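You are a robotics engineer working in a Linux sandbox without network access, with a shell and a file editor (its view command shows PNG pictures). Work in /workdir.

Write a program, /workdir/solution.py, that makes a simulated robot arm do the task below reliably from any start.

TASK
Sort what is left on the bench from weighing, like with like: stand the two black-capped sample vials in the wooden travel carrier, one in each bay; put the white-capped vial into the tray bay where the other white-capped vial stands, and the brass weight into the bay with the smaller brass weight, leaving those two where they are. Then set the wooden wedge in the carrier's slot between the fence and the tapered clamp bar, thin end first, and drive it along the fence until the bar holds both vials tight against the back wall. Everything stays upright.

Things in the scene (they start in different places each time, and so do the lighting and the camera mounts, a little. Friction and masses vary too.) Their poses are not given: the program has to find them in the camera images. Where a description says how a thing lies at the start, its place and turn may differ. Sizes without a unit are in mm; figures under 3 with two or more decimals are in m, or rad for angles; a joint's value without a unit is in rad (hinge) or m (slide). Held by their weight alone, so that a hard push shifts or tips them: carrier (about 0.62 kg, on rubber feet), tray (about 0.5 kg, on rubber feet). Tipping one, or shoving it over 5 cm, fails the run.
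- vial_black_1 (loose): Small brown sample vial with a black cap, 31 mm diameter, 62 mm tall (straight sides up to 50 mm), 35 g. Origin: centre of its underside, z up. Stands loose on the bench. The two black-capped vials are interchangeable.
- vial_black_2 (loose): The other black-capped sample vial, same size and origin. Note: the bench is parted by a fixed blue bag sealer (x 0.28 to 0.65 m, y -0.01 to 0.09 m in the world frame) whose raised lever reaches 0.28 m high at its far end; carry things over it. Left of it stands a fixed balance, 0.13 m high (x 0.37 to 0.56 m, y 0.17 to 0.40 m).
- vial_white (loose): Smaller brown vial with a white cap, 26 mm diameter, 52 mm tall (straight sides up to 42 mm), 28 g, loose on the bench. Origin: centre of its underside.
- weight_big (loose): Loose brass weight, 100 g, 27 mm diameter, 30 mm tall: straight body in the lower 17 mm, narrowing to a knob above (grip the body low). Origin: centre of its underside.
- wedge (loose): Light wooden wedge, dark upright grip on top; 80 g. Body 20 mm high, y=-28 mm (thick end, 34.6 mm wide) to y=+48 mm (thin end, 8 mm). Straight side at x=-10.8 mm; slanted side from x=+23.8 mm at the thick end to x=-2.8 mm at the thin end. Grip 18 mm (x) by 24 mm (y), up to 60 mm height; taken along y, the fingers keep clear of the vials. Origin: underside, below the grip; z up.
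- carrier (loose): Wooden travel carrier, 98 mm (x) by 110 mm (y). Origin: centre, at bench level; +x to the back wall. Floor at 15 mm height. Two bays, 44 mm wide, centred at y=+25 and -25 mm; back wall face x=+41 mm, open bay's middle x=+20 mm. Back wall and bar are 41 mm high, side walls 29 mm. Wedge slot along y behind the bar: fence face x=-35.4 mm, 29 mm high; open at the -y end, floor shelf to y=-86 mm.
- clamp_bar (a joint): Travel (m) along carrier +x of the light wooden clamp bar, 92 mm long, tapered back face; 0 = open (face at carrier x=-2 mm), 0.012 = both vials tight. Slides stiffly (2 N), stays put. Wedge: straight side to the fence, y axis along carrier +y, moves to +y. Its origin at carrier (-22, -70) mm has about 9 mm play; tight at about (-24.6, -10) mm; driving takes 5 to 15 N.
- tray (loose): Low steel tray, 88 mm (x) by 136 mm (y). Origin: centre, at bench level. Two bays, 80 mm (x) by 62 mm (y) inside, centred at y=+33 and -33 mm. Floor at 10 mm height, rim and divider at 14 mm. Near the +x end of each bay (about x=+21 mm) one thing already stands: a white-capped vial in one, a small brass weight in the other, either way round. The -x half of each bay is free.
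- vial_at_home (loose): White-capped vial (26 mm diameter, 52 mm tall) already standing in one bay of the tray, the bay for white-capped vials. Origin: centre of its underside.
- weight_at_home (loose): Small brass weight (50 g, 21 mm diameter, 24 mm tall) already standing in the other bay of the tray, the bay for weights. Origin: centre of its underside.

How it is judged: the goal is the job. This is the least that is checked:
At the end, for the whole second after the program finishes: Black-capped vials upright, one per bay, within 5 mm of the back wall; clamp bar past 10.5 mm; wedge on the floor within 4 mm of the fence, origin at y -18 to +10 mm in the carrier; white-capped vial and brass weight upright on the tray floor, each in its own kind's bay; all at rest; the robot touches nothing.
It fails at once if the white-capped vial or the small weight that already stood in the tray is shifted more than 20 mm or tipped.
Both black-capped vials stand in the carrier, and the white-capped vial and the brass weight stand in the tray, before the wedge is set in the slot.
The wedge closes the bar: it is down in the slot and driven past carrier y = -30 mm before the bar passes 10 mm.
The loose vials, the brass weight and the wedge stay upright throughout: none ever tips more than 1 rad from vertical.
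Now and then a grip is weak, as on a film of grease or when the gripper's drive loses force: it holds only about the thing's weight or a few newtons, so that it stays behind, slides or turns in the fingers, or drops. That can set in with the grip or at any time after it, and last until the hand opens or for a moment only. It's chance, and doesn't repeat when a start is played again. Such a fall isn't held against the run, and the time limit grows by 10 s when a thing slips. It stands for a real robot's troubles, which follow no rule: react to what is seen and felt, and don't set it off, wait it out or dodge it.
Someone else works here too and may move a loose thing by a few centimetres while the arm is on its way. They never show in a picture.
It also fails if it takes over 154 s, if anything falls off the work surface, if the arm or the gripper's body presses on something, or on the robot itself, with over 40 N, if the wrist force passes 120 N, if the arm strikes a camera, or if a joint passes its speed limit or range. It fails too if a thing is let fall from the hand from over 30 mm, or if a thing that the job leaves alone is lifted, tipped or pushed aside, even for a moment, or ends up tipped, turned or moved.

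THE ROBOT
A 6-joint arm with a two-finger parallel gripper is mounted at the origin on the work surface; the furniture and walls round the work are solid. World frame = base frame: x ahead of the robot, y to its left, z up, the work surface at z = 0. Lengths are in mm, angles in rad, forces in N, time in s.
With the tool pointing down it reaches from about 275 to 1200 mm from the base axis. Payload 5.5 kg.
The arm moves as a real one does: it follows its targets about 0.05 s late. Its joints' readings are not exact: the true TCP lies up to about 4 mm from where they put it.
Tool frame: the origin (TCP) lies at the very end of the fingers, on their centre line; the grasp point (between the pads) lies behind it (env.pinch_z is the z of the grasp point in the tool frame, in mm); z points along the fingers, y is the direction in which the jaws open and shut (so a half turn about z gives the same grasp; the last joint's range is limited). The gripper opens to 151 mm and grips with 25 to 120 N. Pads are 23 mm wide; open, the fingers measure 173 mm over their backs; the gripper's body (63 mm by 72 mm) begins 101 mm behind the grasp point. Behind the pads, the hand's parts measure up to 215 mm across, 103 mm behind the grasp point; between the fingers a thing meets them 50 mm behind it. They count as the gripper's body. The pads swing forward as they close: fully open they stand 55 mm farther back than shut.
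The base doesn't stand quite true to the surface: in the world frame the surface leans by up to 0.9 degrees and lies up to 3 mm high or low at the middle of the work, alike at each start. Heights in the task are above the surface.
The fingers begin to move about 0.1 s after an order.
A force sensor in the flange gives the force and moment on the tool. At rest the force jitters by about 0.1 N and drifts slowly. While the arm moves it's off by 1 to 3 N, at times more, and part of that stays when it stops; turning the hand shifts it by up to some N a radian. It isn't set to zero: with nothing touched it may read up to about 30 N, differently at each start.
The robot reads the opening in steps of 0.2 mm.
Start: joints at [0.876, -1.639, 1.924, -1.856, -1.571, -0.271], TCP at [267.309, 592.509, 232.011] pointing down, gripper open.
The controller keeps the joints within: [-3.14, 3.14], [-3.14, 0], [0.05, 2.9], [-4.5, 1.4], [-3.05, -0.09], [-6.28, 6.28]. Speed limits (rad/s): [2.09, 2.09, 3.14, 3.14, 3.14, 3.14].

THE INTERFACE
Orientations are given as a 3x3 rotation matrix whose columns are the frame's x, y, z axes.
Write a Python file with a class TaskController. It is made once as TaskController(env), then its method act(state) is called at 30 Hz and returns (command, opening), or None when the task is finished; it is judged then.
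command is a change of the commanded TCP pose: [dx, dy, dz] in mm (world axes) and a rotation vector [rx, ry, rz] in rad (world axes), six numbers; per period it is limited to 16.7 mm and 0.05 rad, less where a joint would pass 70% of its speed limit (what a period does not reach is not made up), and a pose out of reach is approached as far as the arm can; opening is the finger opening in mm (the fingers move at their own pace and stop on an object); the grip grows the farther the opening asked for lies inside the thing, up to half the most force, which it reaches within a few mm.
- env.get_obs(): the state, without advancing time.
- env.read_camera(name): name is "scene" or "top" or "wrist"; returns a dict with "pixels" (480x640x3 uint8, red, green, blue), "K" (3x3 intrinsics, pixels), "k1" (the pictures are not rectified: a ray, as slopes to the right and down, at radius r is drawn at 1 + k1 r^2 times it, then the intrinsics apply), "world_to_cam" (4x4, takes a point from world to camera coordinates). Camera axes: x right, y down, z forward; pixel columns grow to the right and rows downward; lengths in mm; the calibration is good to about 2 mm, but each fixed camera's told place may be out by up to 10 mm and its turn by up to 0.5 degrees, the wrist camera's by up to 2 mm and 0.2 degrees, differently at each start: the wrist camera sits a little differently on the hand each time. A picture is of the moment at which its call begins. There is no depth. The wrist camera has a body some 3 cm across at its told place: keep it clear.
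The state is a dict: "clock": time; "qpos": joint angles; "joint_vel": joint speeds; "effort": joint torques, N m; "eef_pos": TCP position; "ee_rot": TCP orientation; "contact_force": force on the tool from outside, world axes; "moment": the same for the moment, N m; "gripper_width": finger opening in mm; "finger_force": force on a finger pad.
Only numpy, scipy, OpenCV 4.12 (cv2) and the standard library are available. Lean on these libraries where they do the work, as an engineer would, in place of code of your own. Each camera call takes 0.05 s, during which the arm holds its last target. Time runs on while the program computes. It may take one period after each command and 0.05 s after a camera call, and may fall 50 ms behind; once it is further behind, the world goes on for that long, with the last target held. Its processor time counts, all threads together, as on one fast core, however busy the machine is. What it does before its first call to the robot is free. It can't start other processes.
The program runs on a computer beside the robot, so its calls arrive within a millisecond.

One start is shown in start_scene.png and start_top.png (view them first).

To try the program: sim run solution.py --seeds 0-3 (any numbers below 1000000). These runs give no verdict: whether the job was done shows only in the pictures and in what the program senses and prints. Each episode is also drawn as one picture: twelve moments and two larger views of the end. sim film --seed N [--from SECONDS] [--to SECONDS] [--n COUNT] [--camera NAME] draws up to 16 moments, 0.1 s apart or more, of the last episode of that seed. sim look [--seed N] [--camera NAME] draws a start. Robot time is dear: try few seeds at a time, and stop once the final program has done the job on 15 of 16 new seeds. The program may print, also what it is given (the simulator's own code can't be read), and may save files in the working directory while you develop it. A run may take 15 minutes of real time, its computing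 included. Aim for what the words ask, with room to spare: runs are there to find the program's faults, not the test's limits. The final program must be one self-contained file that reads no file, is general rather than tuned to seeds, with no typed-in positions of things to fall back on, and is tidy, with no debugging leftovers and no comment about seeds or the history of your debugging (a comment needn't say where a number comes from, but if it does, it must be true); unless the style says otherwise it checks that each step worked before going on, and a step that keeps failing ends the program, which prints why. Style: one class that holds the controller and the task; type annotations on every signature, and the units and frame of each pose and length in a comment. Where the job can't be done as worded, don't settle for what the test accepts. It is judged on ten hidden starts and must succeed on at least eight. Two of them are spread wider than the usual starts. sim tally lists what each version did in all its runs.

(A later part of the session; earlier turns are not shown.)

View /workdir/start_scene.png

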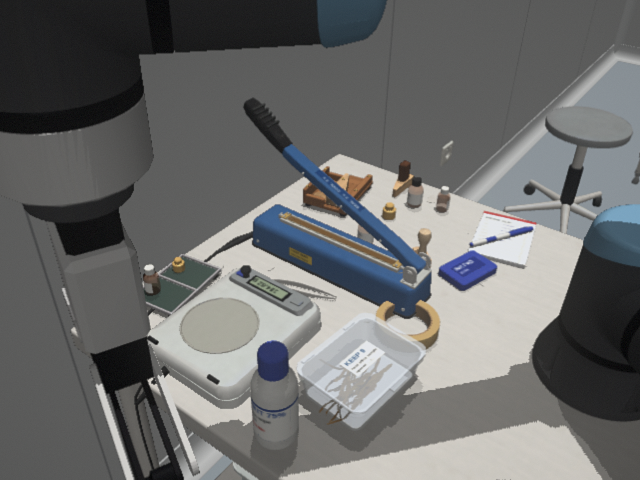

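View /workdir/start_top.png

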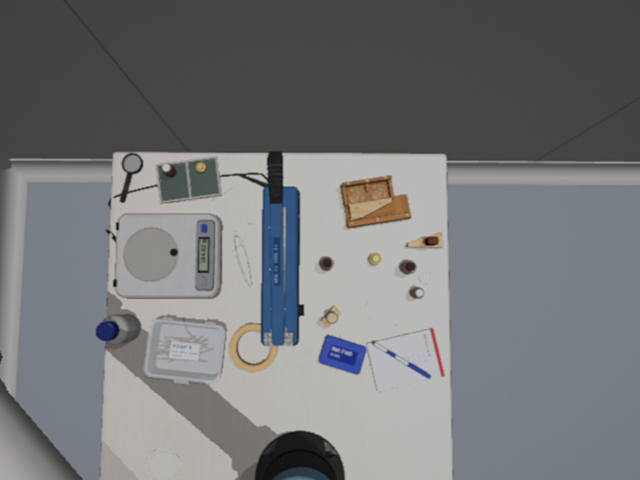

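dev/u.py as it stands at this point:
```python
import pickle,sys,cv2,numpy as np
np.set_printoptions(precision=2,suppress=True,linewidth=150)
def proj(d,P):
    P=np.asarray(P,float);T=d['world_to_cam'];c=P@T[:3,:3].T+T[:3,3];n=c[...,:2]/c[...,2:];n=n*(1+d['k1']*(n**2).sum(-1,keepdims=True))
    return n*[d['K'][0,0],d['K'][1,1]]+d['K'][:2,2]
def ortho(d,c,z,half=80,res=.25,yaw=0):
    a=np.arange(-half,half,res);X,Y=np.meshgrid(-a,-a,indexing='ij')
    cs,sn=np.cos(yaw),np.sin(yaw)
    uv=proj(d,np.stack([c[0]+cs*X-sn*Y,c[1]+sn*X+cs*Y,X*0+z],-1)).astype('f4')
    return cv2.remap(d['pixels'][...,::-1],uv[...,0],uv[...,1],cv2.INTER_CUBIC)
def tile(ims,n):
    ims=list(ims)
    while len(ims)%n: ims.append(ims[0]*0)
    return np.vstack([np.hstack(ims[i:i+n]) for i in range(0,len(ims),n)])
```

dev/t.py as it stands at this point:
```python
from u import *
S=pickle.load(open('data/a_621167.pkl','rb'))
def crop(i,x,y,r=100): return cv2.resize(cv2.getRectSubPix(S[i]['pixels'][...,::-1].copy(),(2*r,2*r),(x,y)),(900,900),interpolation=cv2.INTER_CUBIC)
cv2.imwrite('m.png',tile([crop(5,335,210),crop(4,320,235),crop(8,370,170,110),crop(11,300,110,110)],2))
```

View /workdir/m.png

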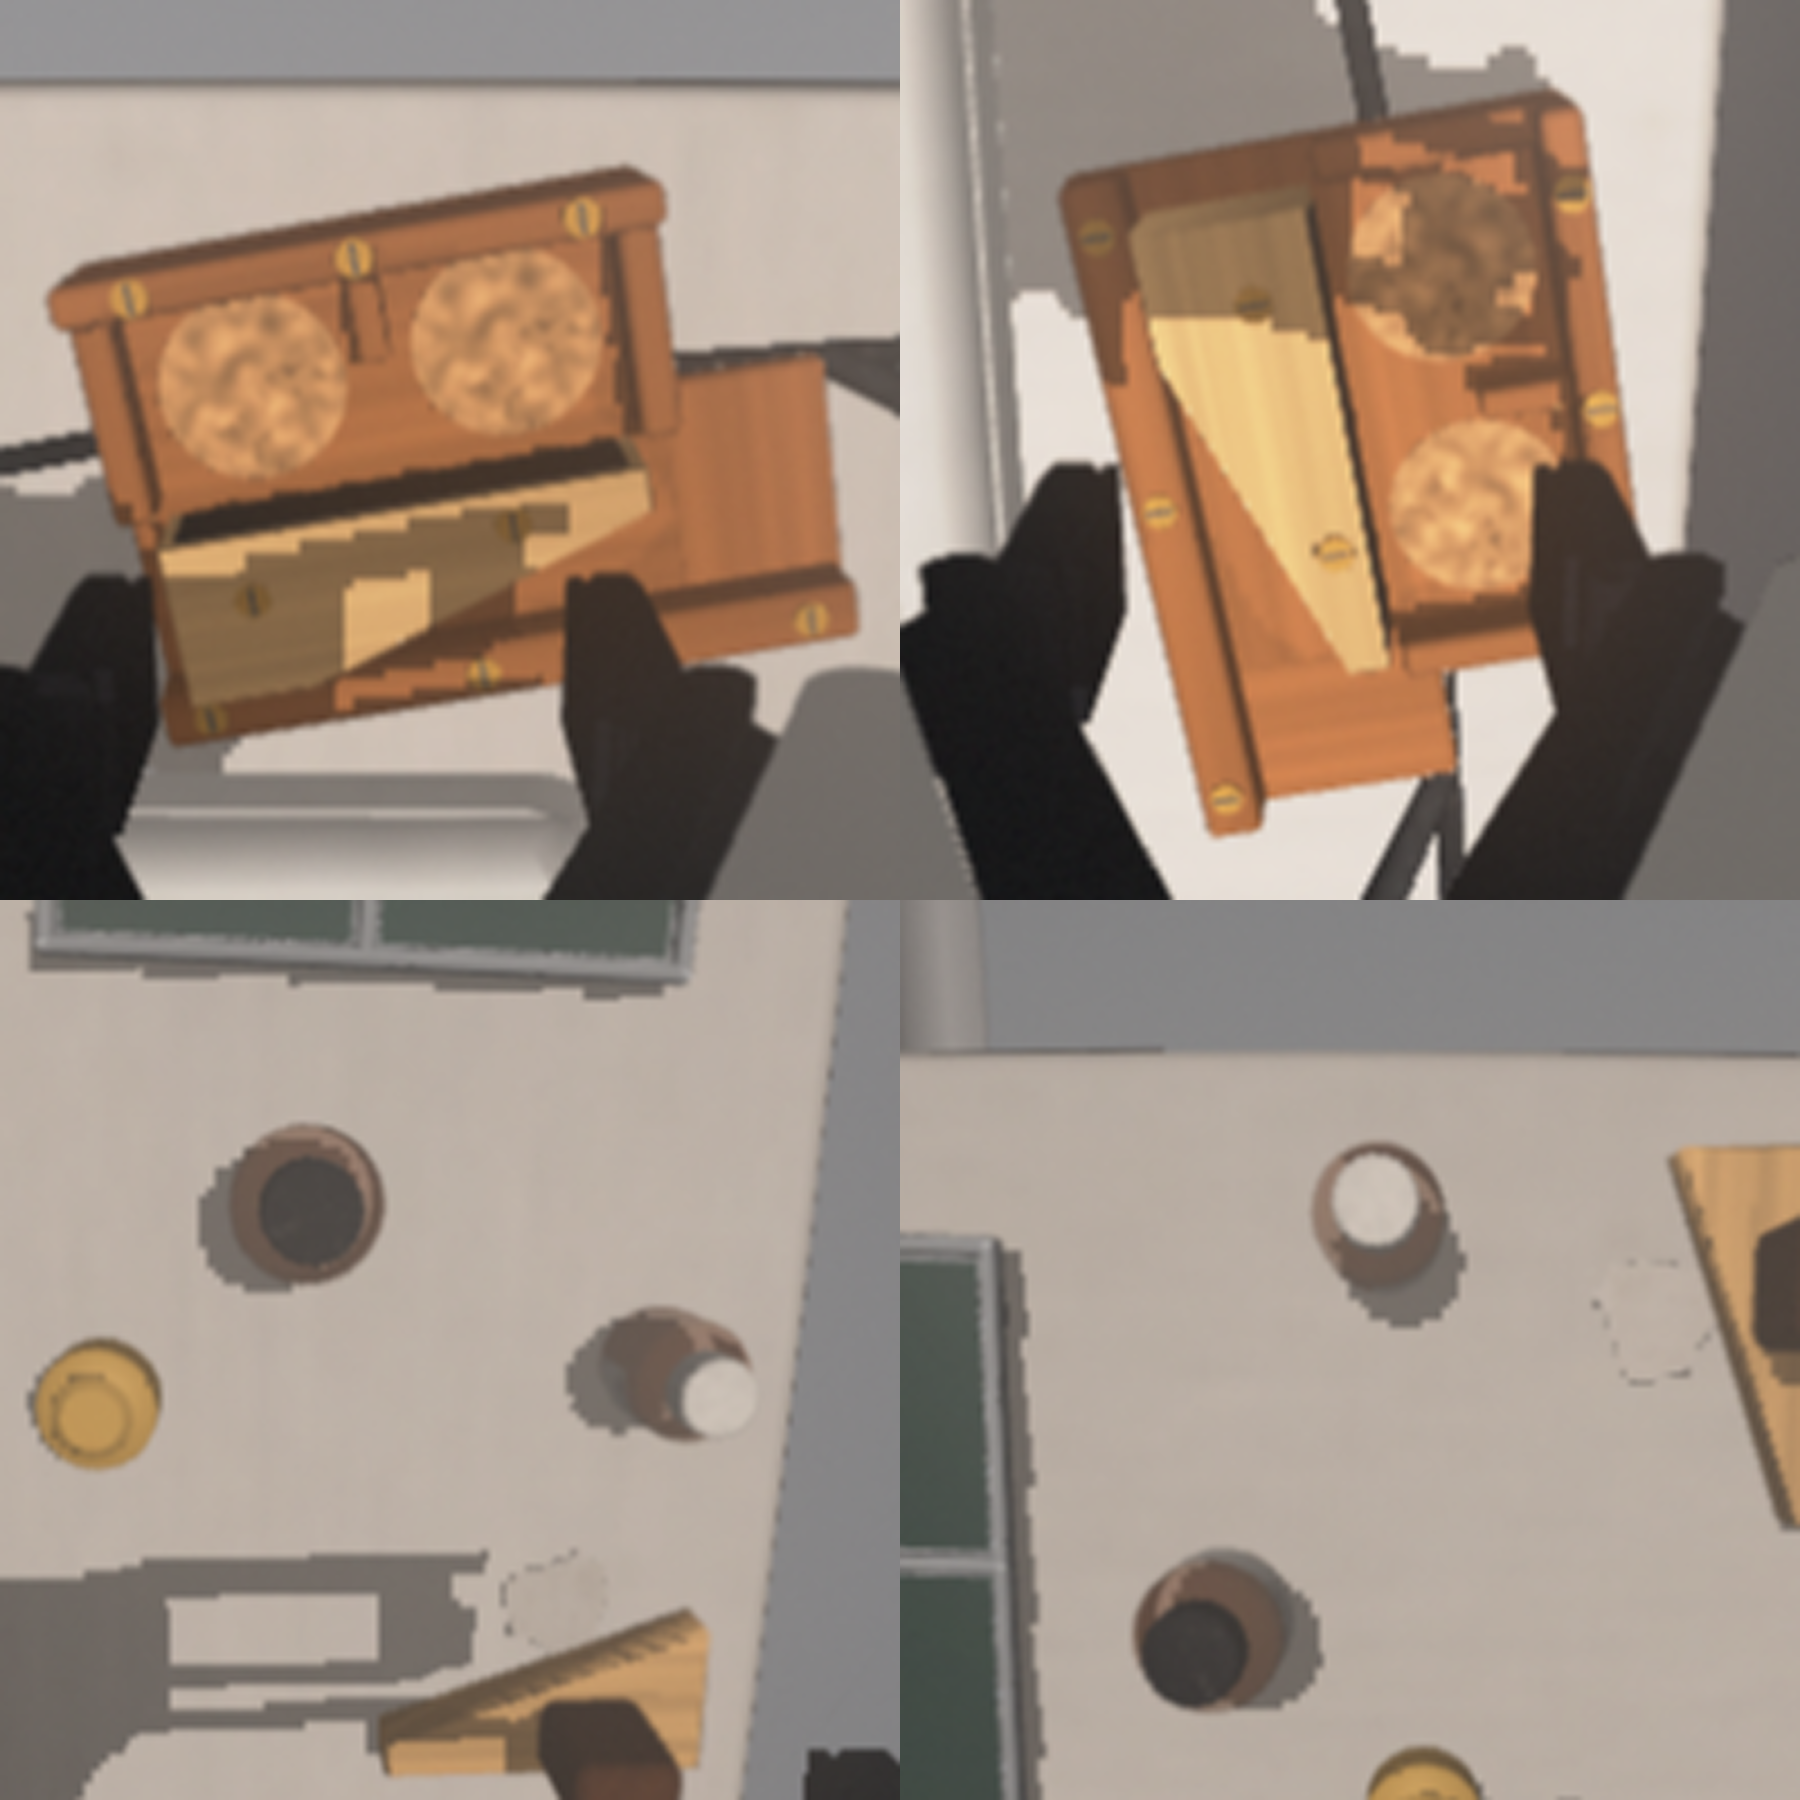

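```bash
cd /workdir; cat dev/base.py > dev/p2.py; cat >> dev/p2.py <<'E'
    def run(s):
        s.shot('top')
        yield from s.move([330,520,320],.9,w=0)
        yield from s.move([580,230,200],0,w=5); s.shot('wrist')
        yield from s.move([520,200,330],0,w=0)
        yield from s.move([480,-170,330],0,w=0)
        yield from s.move([470,-190,220],0,w=5); s.shot('wrist')
        s.op=70
        yield from s.move([400,-190,110],0,w=5); s.shot('wrist')
        yield from s.move([560,-190,110],0,w=5); s.shot('wrist')
TAG='b'
E
sim run dev/p2.py --seeds 2,4,6,7,11 | grep -E "seed|saved"; ls data
cat > dev/t.py <<'E'
from u import *
import glob
ims=[]
for f in sorted(glob.glob('data/b_*')):
    S=pickle.load(open(f,'rb'))
    ims+=[S[i]['pixels'][:360,:,::-1] for i in (1,2,4)]
cv2.imwrite('m.png',tile(ims,3))
E
python3 dev/t.py
```

View /workdir/m.png

```text
seed 2: ran (8.15 s)
    saved 14589
seed 4: ran (8.15 s)
    saved 8426
seed 6: ran (8.15 s)
    saved 26286
seed 7: ran (8.15 s)
    saved 19048
seed 11: ran (8.15 s)
    saved 5632
seed 2 drawn, picture: /workdir/pics/film_8_2.png
seed 4 drawn, picture: /workdir/pics/film_8_4.png
seed 6 drawn, picture: /workdir/pics/film_8_6.png
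seed 7 drawn, picture: /workdir/pics/film_8_7.png
seed 11 drawn, picture: /workdir/pics/film_8_11.png
a_621167.pkl
b_14589.pkl
b_19048.pkl
b_26286.pkl
b_5632.pkl
b_8426.pkl
```

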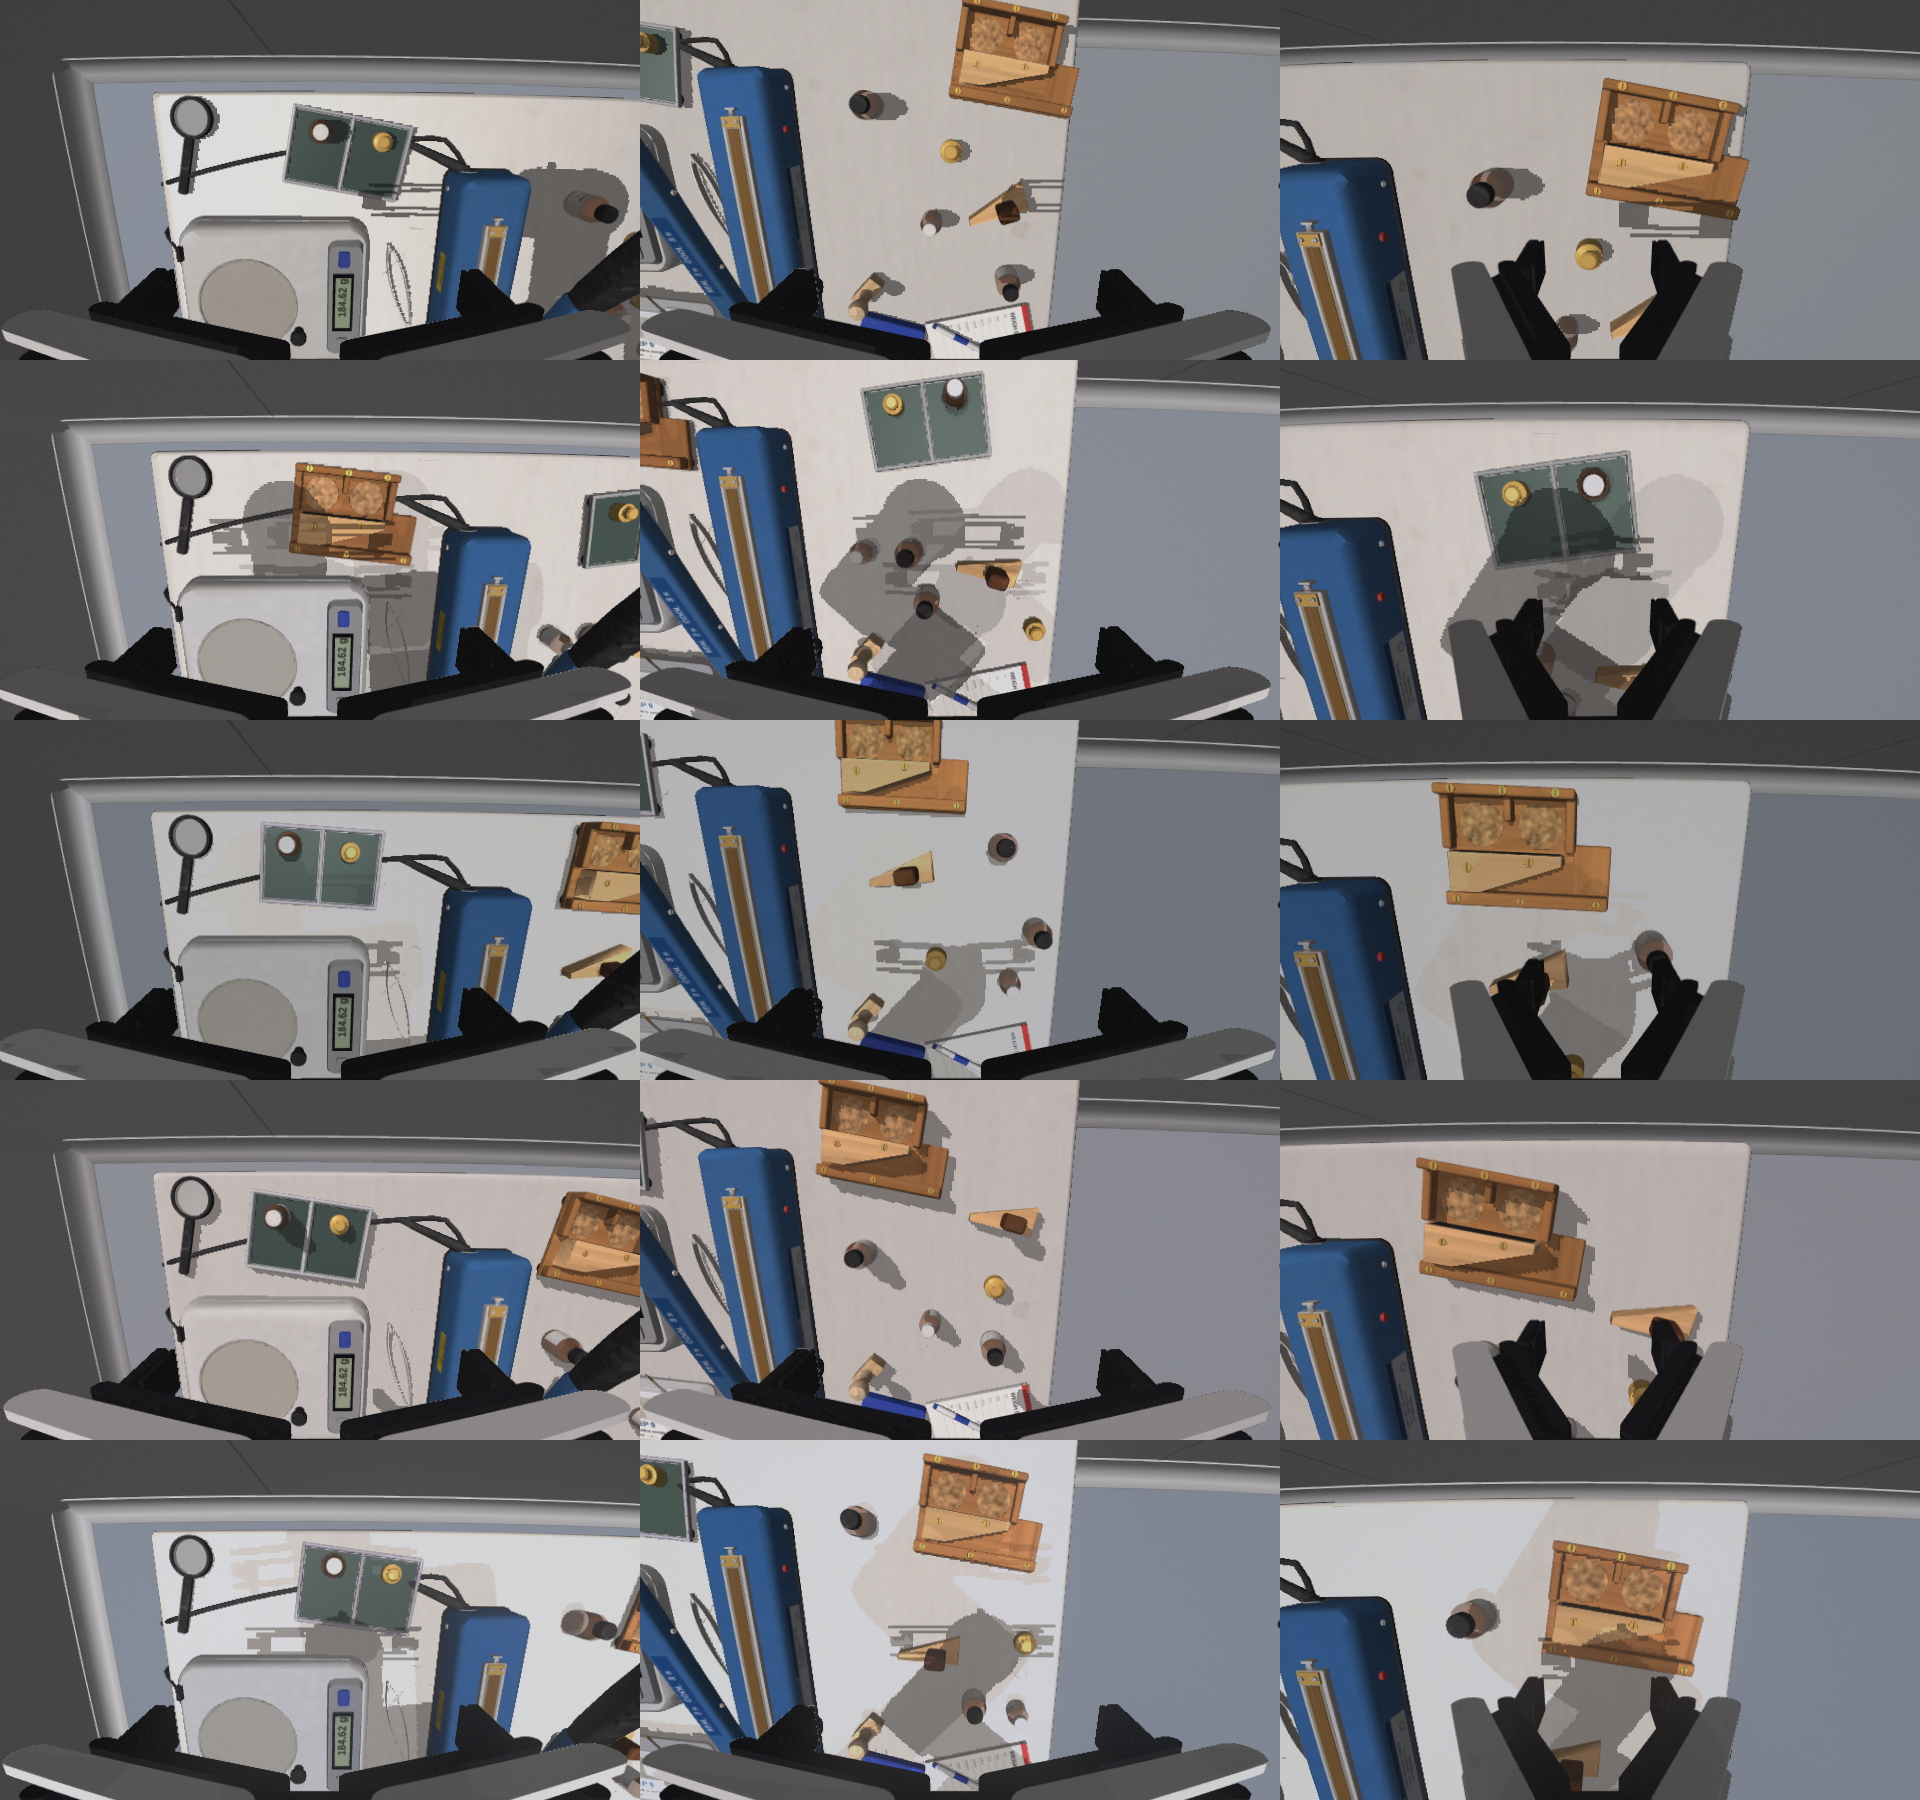

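```bash
cd /workdir; cat > dev/t.py <<'E'
from u import *
import glob
ims=[]
for f in sorted(glob.glob('data/b_*')):
    S=pickle.load(open(f,'rb'))
    p=S[3]['pixels'][0:260,170:490].astype('f4'); l=np.log(p+4)
    a=l[...,0]-l[...,1]; b=l[...,1]-l[...,2]
    print(np.median(a),np.median(b),np.median(p.reshape(-1,3),0))
    cm=lambda x: cv2.applyColorMap(np.clip(x*255,0,255).astype('u1'),cv2.COLORMAP_TURBO)
    ims+=[cv2.resize(i,None,fx=2,fy=2,interpolation=0) for i in (p[...,::-1].astype('u1'),cm((a+.2)/.8),cm((b+.2)/1.))]
cv2.imwrite('m.png',tile(ims[3:],3))
E
python3 dev/t.py
```

View /workdir/m.png

```text
0.034887314 0.02967596 [172. 165. 161.]
0.041243076 0.023256779 [187. 173. 169.]
0.005970001 0.0 [163. 162. 162.]
0.04791355 0.01823759 [170. 161. 158.]
0.028330803 0.017391682 [177. 171. 166.]
```

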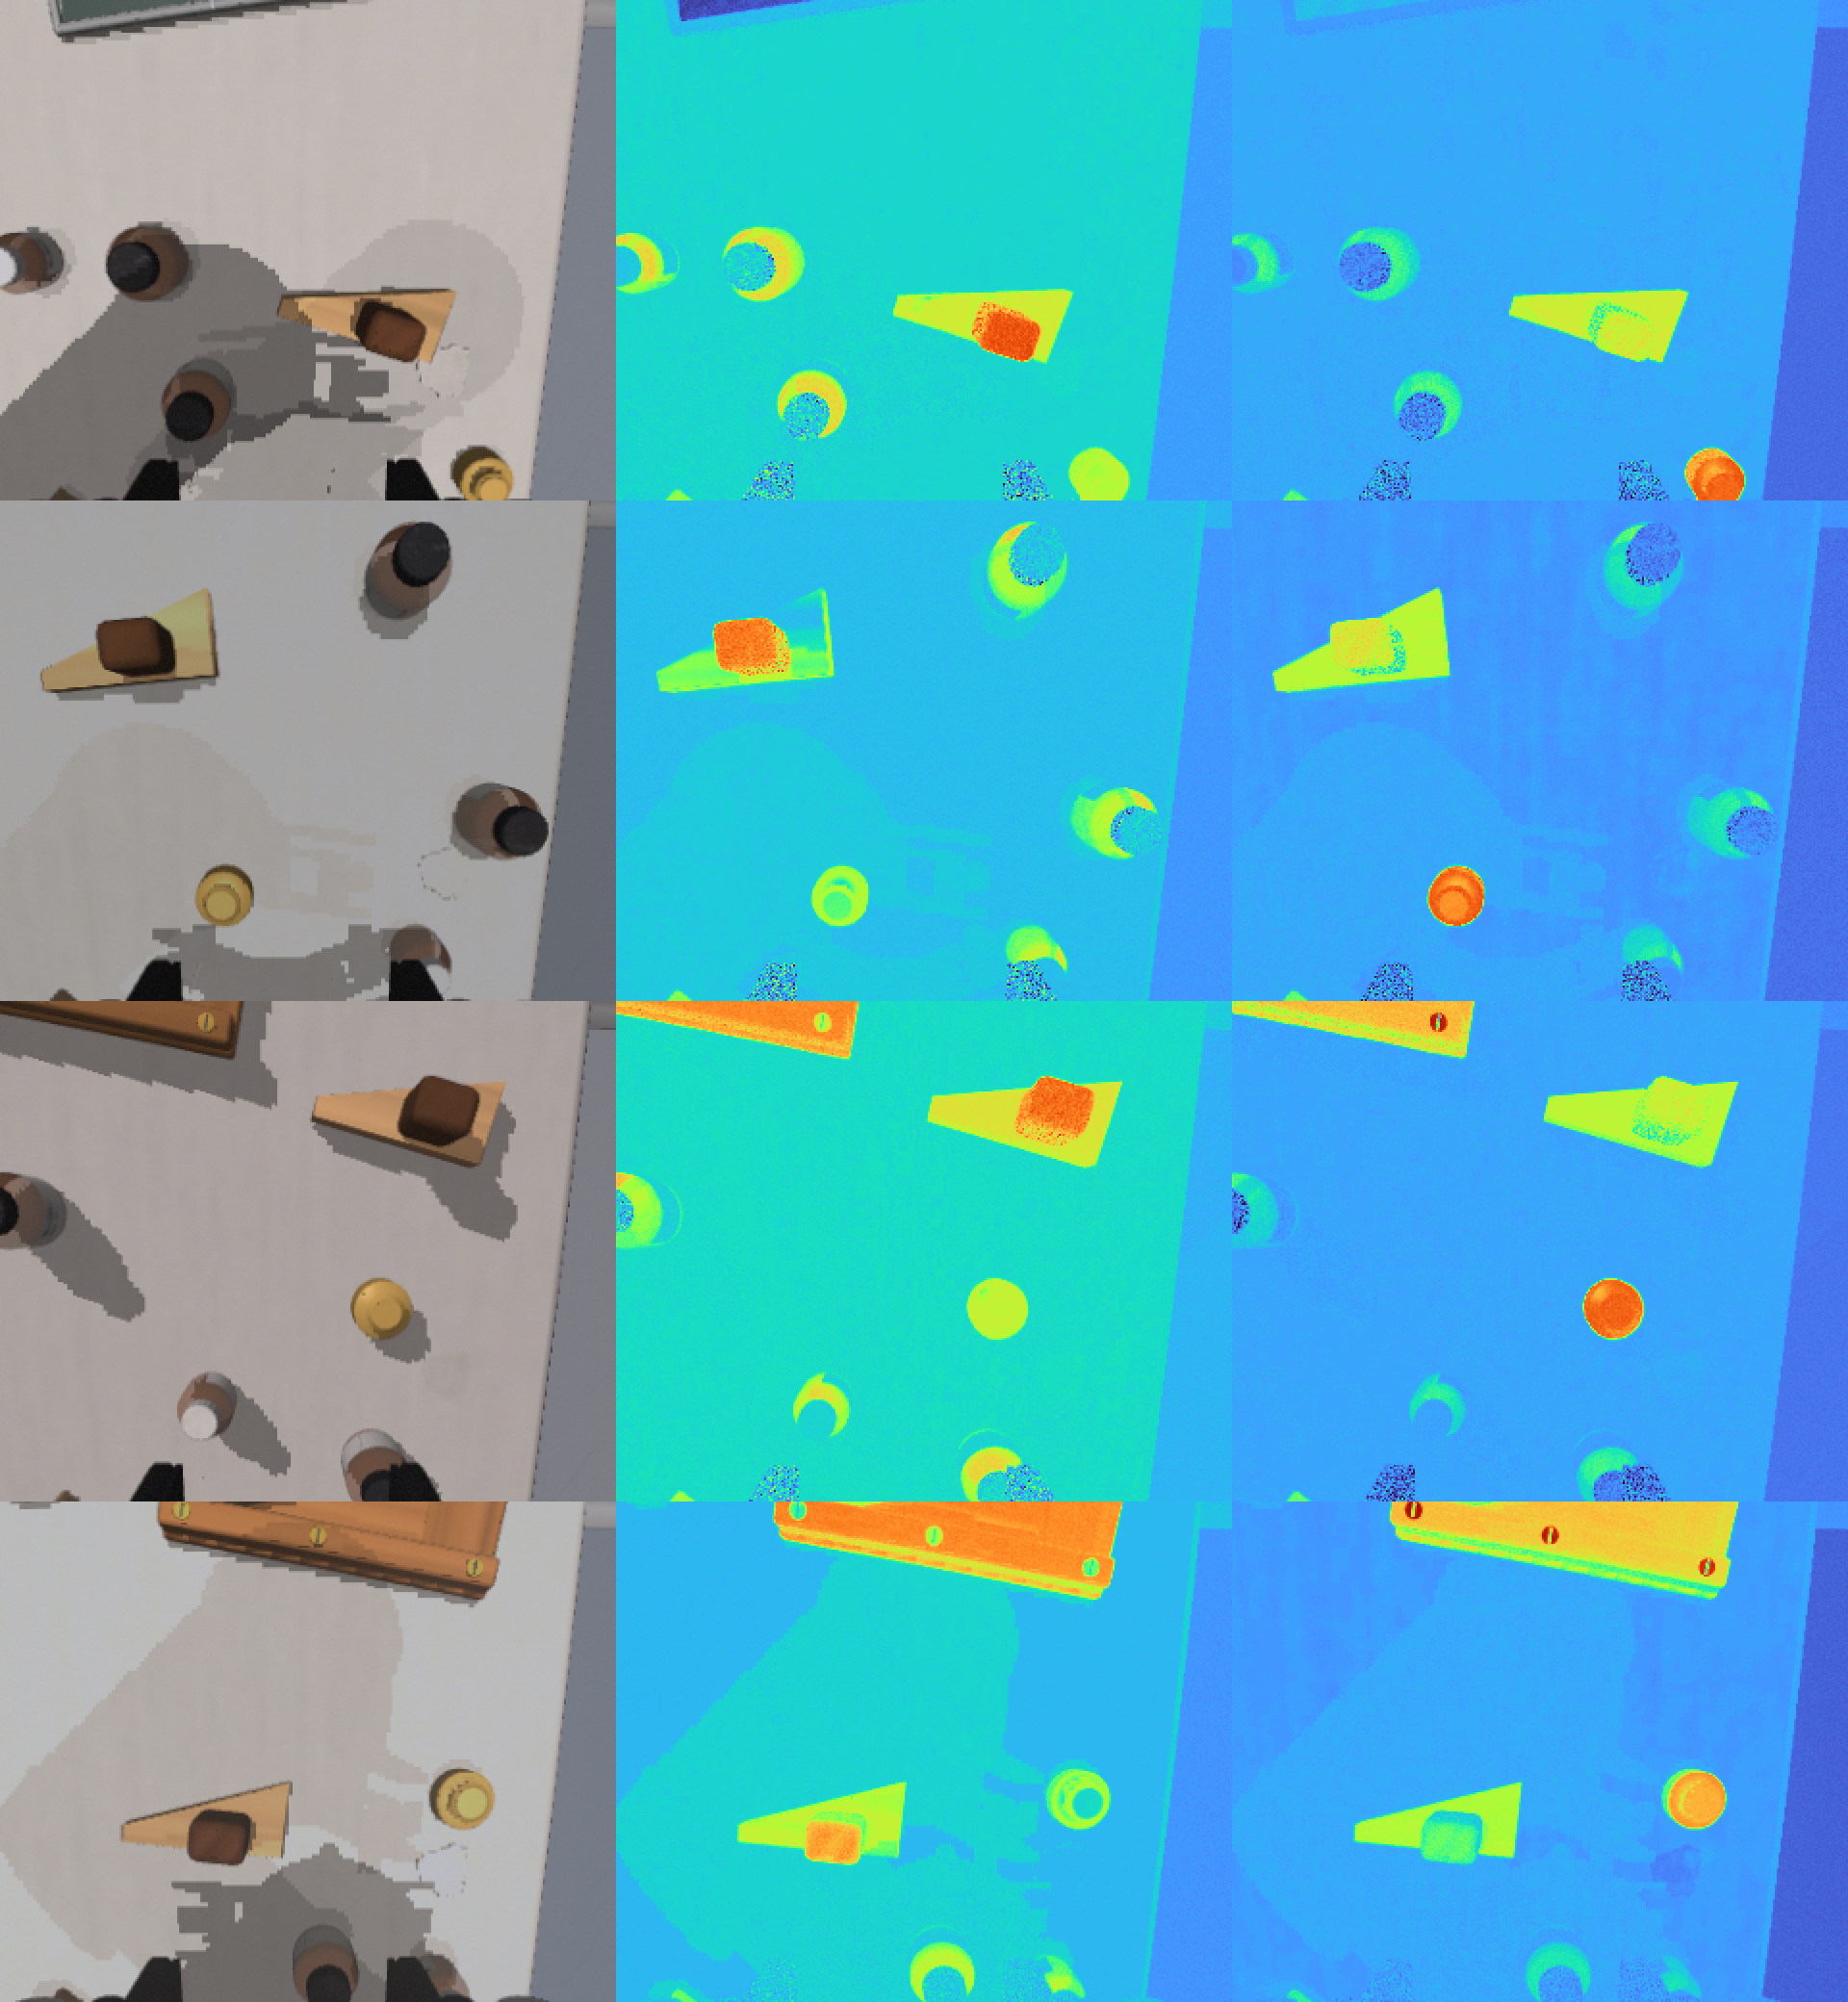

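```bash
cd /workdir; cat > dev/t.py <<'E'
from u import *
from scipy.optimize import least_squares
S=pickle.load(open('data/a_621167.pkl','rb'))
def ray(d,uv):
    n=cv2.undistortPoints(np.array([[uv]],float),d['K'],np.array([d['k1'],0,0,0]))[0,0];T=np.linalg.inv(d['world_to_cam']);return T[:3,3],T[:3,:3]@[*n,1]
def tri(obs):
    r=least_squares(lambda P:np.concatenate([proj(d,P)-uv for d,uv in obs]),[600,0,0]);return r.x,r.fun
c5=lambda x,y:(S[5],(335+(x-449.5)/4.5,210+(y-449.5)/4.5)); c4=lambda x,y:(S[4],(320+(x-900-449.5)/4.5,235+(y-449.5)/4.5))
for a,b in [((128,298),(1571,192)),((354,258),(1600,408)),((210,720),(1096,238)),((483,674),(1159,511)),((811,620),(1226,800)),((253,600),(1253,303)),((513,525),(1335,551))]:
    print(*tri([c5(*a),c4(*b)]))
# lever tip
print(tri([(S[2],(523,190)),(S[6],(52,118))]))
print(tri([(S[2],(523,190)),(S[0],(278,140))]))
# sealer
print(tri([(S[3],(515,275)),(S[7],(80,142)),(S[5],(543,299))]))
print(tri([(S[3],(479,228)),(S[5],(478,251))]))
S=pickle.load(open('data/b_26286.pkl','rb'))
d=S[4]; o,v=ray(d,(222,132)); c=o+v*(20-o[2])/v[2]; print(c)
S0=pickle.load(open('data/a_621167.pkl','rb'))
cv2.imwrite('m.png',tile([S0[1]['pixels'][...,::-1],S0[6]['pixels'][...,::-1]],2))
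E
python3 dev/t.py
```

```text
[659.81 271.91  52.31] [ 2.15  2.07  2.17 -2.04]
[666.71 233.17  52.14] [ 1.93  1.94  2.06 -2.01]
[575.9  261.77  41.9 ] [ 1.83  1.96  1.72 -1.79]
[585.11 208.86  40.34] [ 1.64  1.83  1.63 -1.78]
[596.43 146.16  40.5 ] [ 1.51  1.76  1.61 -1.86]
[604.52 252.03  51.76] [ 1.75  1.84  1.7  -1.75]
[618.81 204.91  51.02] [ 1.58  1.72  1.64 -1.74]
(array([627.18,  47.09, 272.42]), array([-0.07,  0.4 ,  0.05, -0.39]))
(array([626.96,  49.17, 274.79]), array([-0.99,  1.19,  1.91, -2.87]))
(array([564.81,  46.56,  73.65]), array([-1.84, -0.59,  0.41, -0.7 ,  1.26,  1.09]))
(array([ 474.9 ,  -86.8 , -310.72]), array([-5.95,  7.65,  5.57, -7.15]))
[ 633.28 -105.4    20.  ]
```

```bash
cd /workdir; cat > dev/t.py <<'E'
from u import *
import glob
ims=[]
for f in sorted(glob.glob('data/*.pkl')):
    S=pickle.load(open(f,'rb'))
    for d in (S[3:5] if 'b_' in f else [S[5],S[11]]):
        st=d['st'];T=np.eye(4);T[:3,:3]=st['ee_rot'];T[:3,3]=st['eef_pos'];w=st['gripper_width']
        C=np.linalg.inv(d['world_to_cam']@T)
        if d is S[3] or d is S[5]: print(f,w,C[:3,3],C[:3,2]*57.3,d['K'][0,0],d['K'][:2,2])
        im=cv2.resize(d['pixels'][220:320,220:420,::-1],None,fx=4,fy=4,interpolation=cv2.INTER_CUBIC)
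        im=(255*(im/255.)**.6).astype('u1')
        back=80-np.sqrt(80**2-(w/2)**2)
        for P in [(x,y*w/2,-back) for x in(-11.5,11.5) for y in(-1,1)]:
            uv=(proj(d,T[:3,:3]@P+T[:3,3])-[220,220]+.5)*4-.5
            cv2.circle(im,tuple(int(round(a)) for a in uv),2,(0,0,255),-1)
        ims.append(im)
cv2.imwrite('m.png',tile(ims,2))
E
python3 dev/t.py
```

View /workdir/m.png

```text
data/a_621167.pkl 59.994 [  83.99    0.46 -223.65] [-18.08   0.02  54.37] 351.29670174992793 [320.51 234.85]
data/b_14589.pkl 70.092 [  84.      0.46 -223.66] [-18.08   0.02  54.37] 351.29670174992793 [320.51 234.85]
Traceback (most recent call last):
  File "/workdir/dev/t.py", line 9, in <module>
    if d is S[3] or d is S[5]: print(f,w,C[:3,3],C[:3,2]*57.3,d['K'][0,0],d['K'][:2,2])
                         ~^^^
IndexError: list index out of range
```

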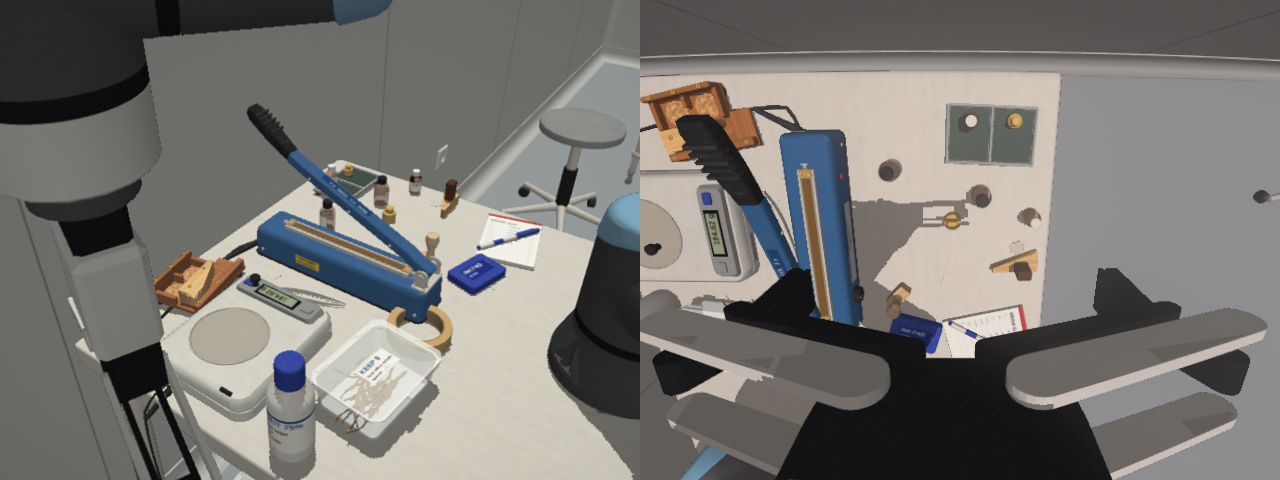

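```bash
cd /workdir; sed -i 's/if d is S\[3\] or d is S\[5\]: print/if 1: print/; s/S\[3:5\] if/S[3:5] if/' dev/t.py; python3 dev/t.py
```

View /workdir/m.png

```text
data/a_621167.pkl 59.994 [  83.99    0.46 -223.65] [-18.08   0.02  54.37] 351.29670174992793 [320.51 234.85]
data/a_621167.pkl 30.095999999999997 [  84.      0.44 -223.62] [-18.08   0.02  54.37] 351.29670174992793 [320.51 234.85]
data/b_14589.pkl 70.092 [  84.      0.46 -223.66] [-18.08   0.02  54.37] 351.29670174992793 [320.51 234.85]
data/b_14589.pkl 70.092 [  83.99    0.46 -223.65] [-18.08   0.02  54.37] 351.29670174992793 [320.51 234.85]
data/b_19048.pkl 70.092 [  83.99    0.49 -223.61] [-18.08   0.02  54.37] 351.29670174992793 [320.51 234.85]
data/b_19048.pkl 70.092 [  84.      0.43 -223.61] [-18.08   0.02  54.37] 351.29670174992793 [320.51 234.85]
data/b_26286.pkl 70.092 [  84.      0.47 -223.63] [-18.08   0.02  54.37] 351.29670174992793 [320.51 234.85]
data/b_26286.pkl 70.092 [  83.98    0.47 -223.61] [-18.08   0.02  54.37] 351.29670174992793 [320.51 234.85]
data/b_5632.pkl 70.092 [  84.      0.47 -223.64] [-18.08   0.02  54.37] 351.29670174992793 [320.51 234.85]
data/b_5632.pkl 70.092 [  83.98    0.45 -223.62] [-18.08   0.02  54.37] 351.29670174992793 [320.51 234.85]
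data/b_8426.pkl 70.092 [  83.96    0.48 -223.59] [-18.08   0.02  54.37] 351.29670174992793 [320.51 234.85]
data/b_8426.pkl 70.092 [  84.      0.47 -223.63] [-18.08   0.02  54.37] 351.29670174992793 [320.51 234.85]
```

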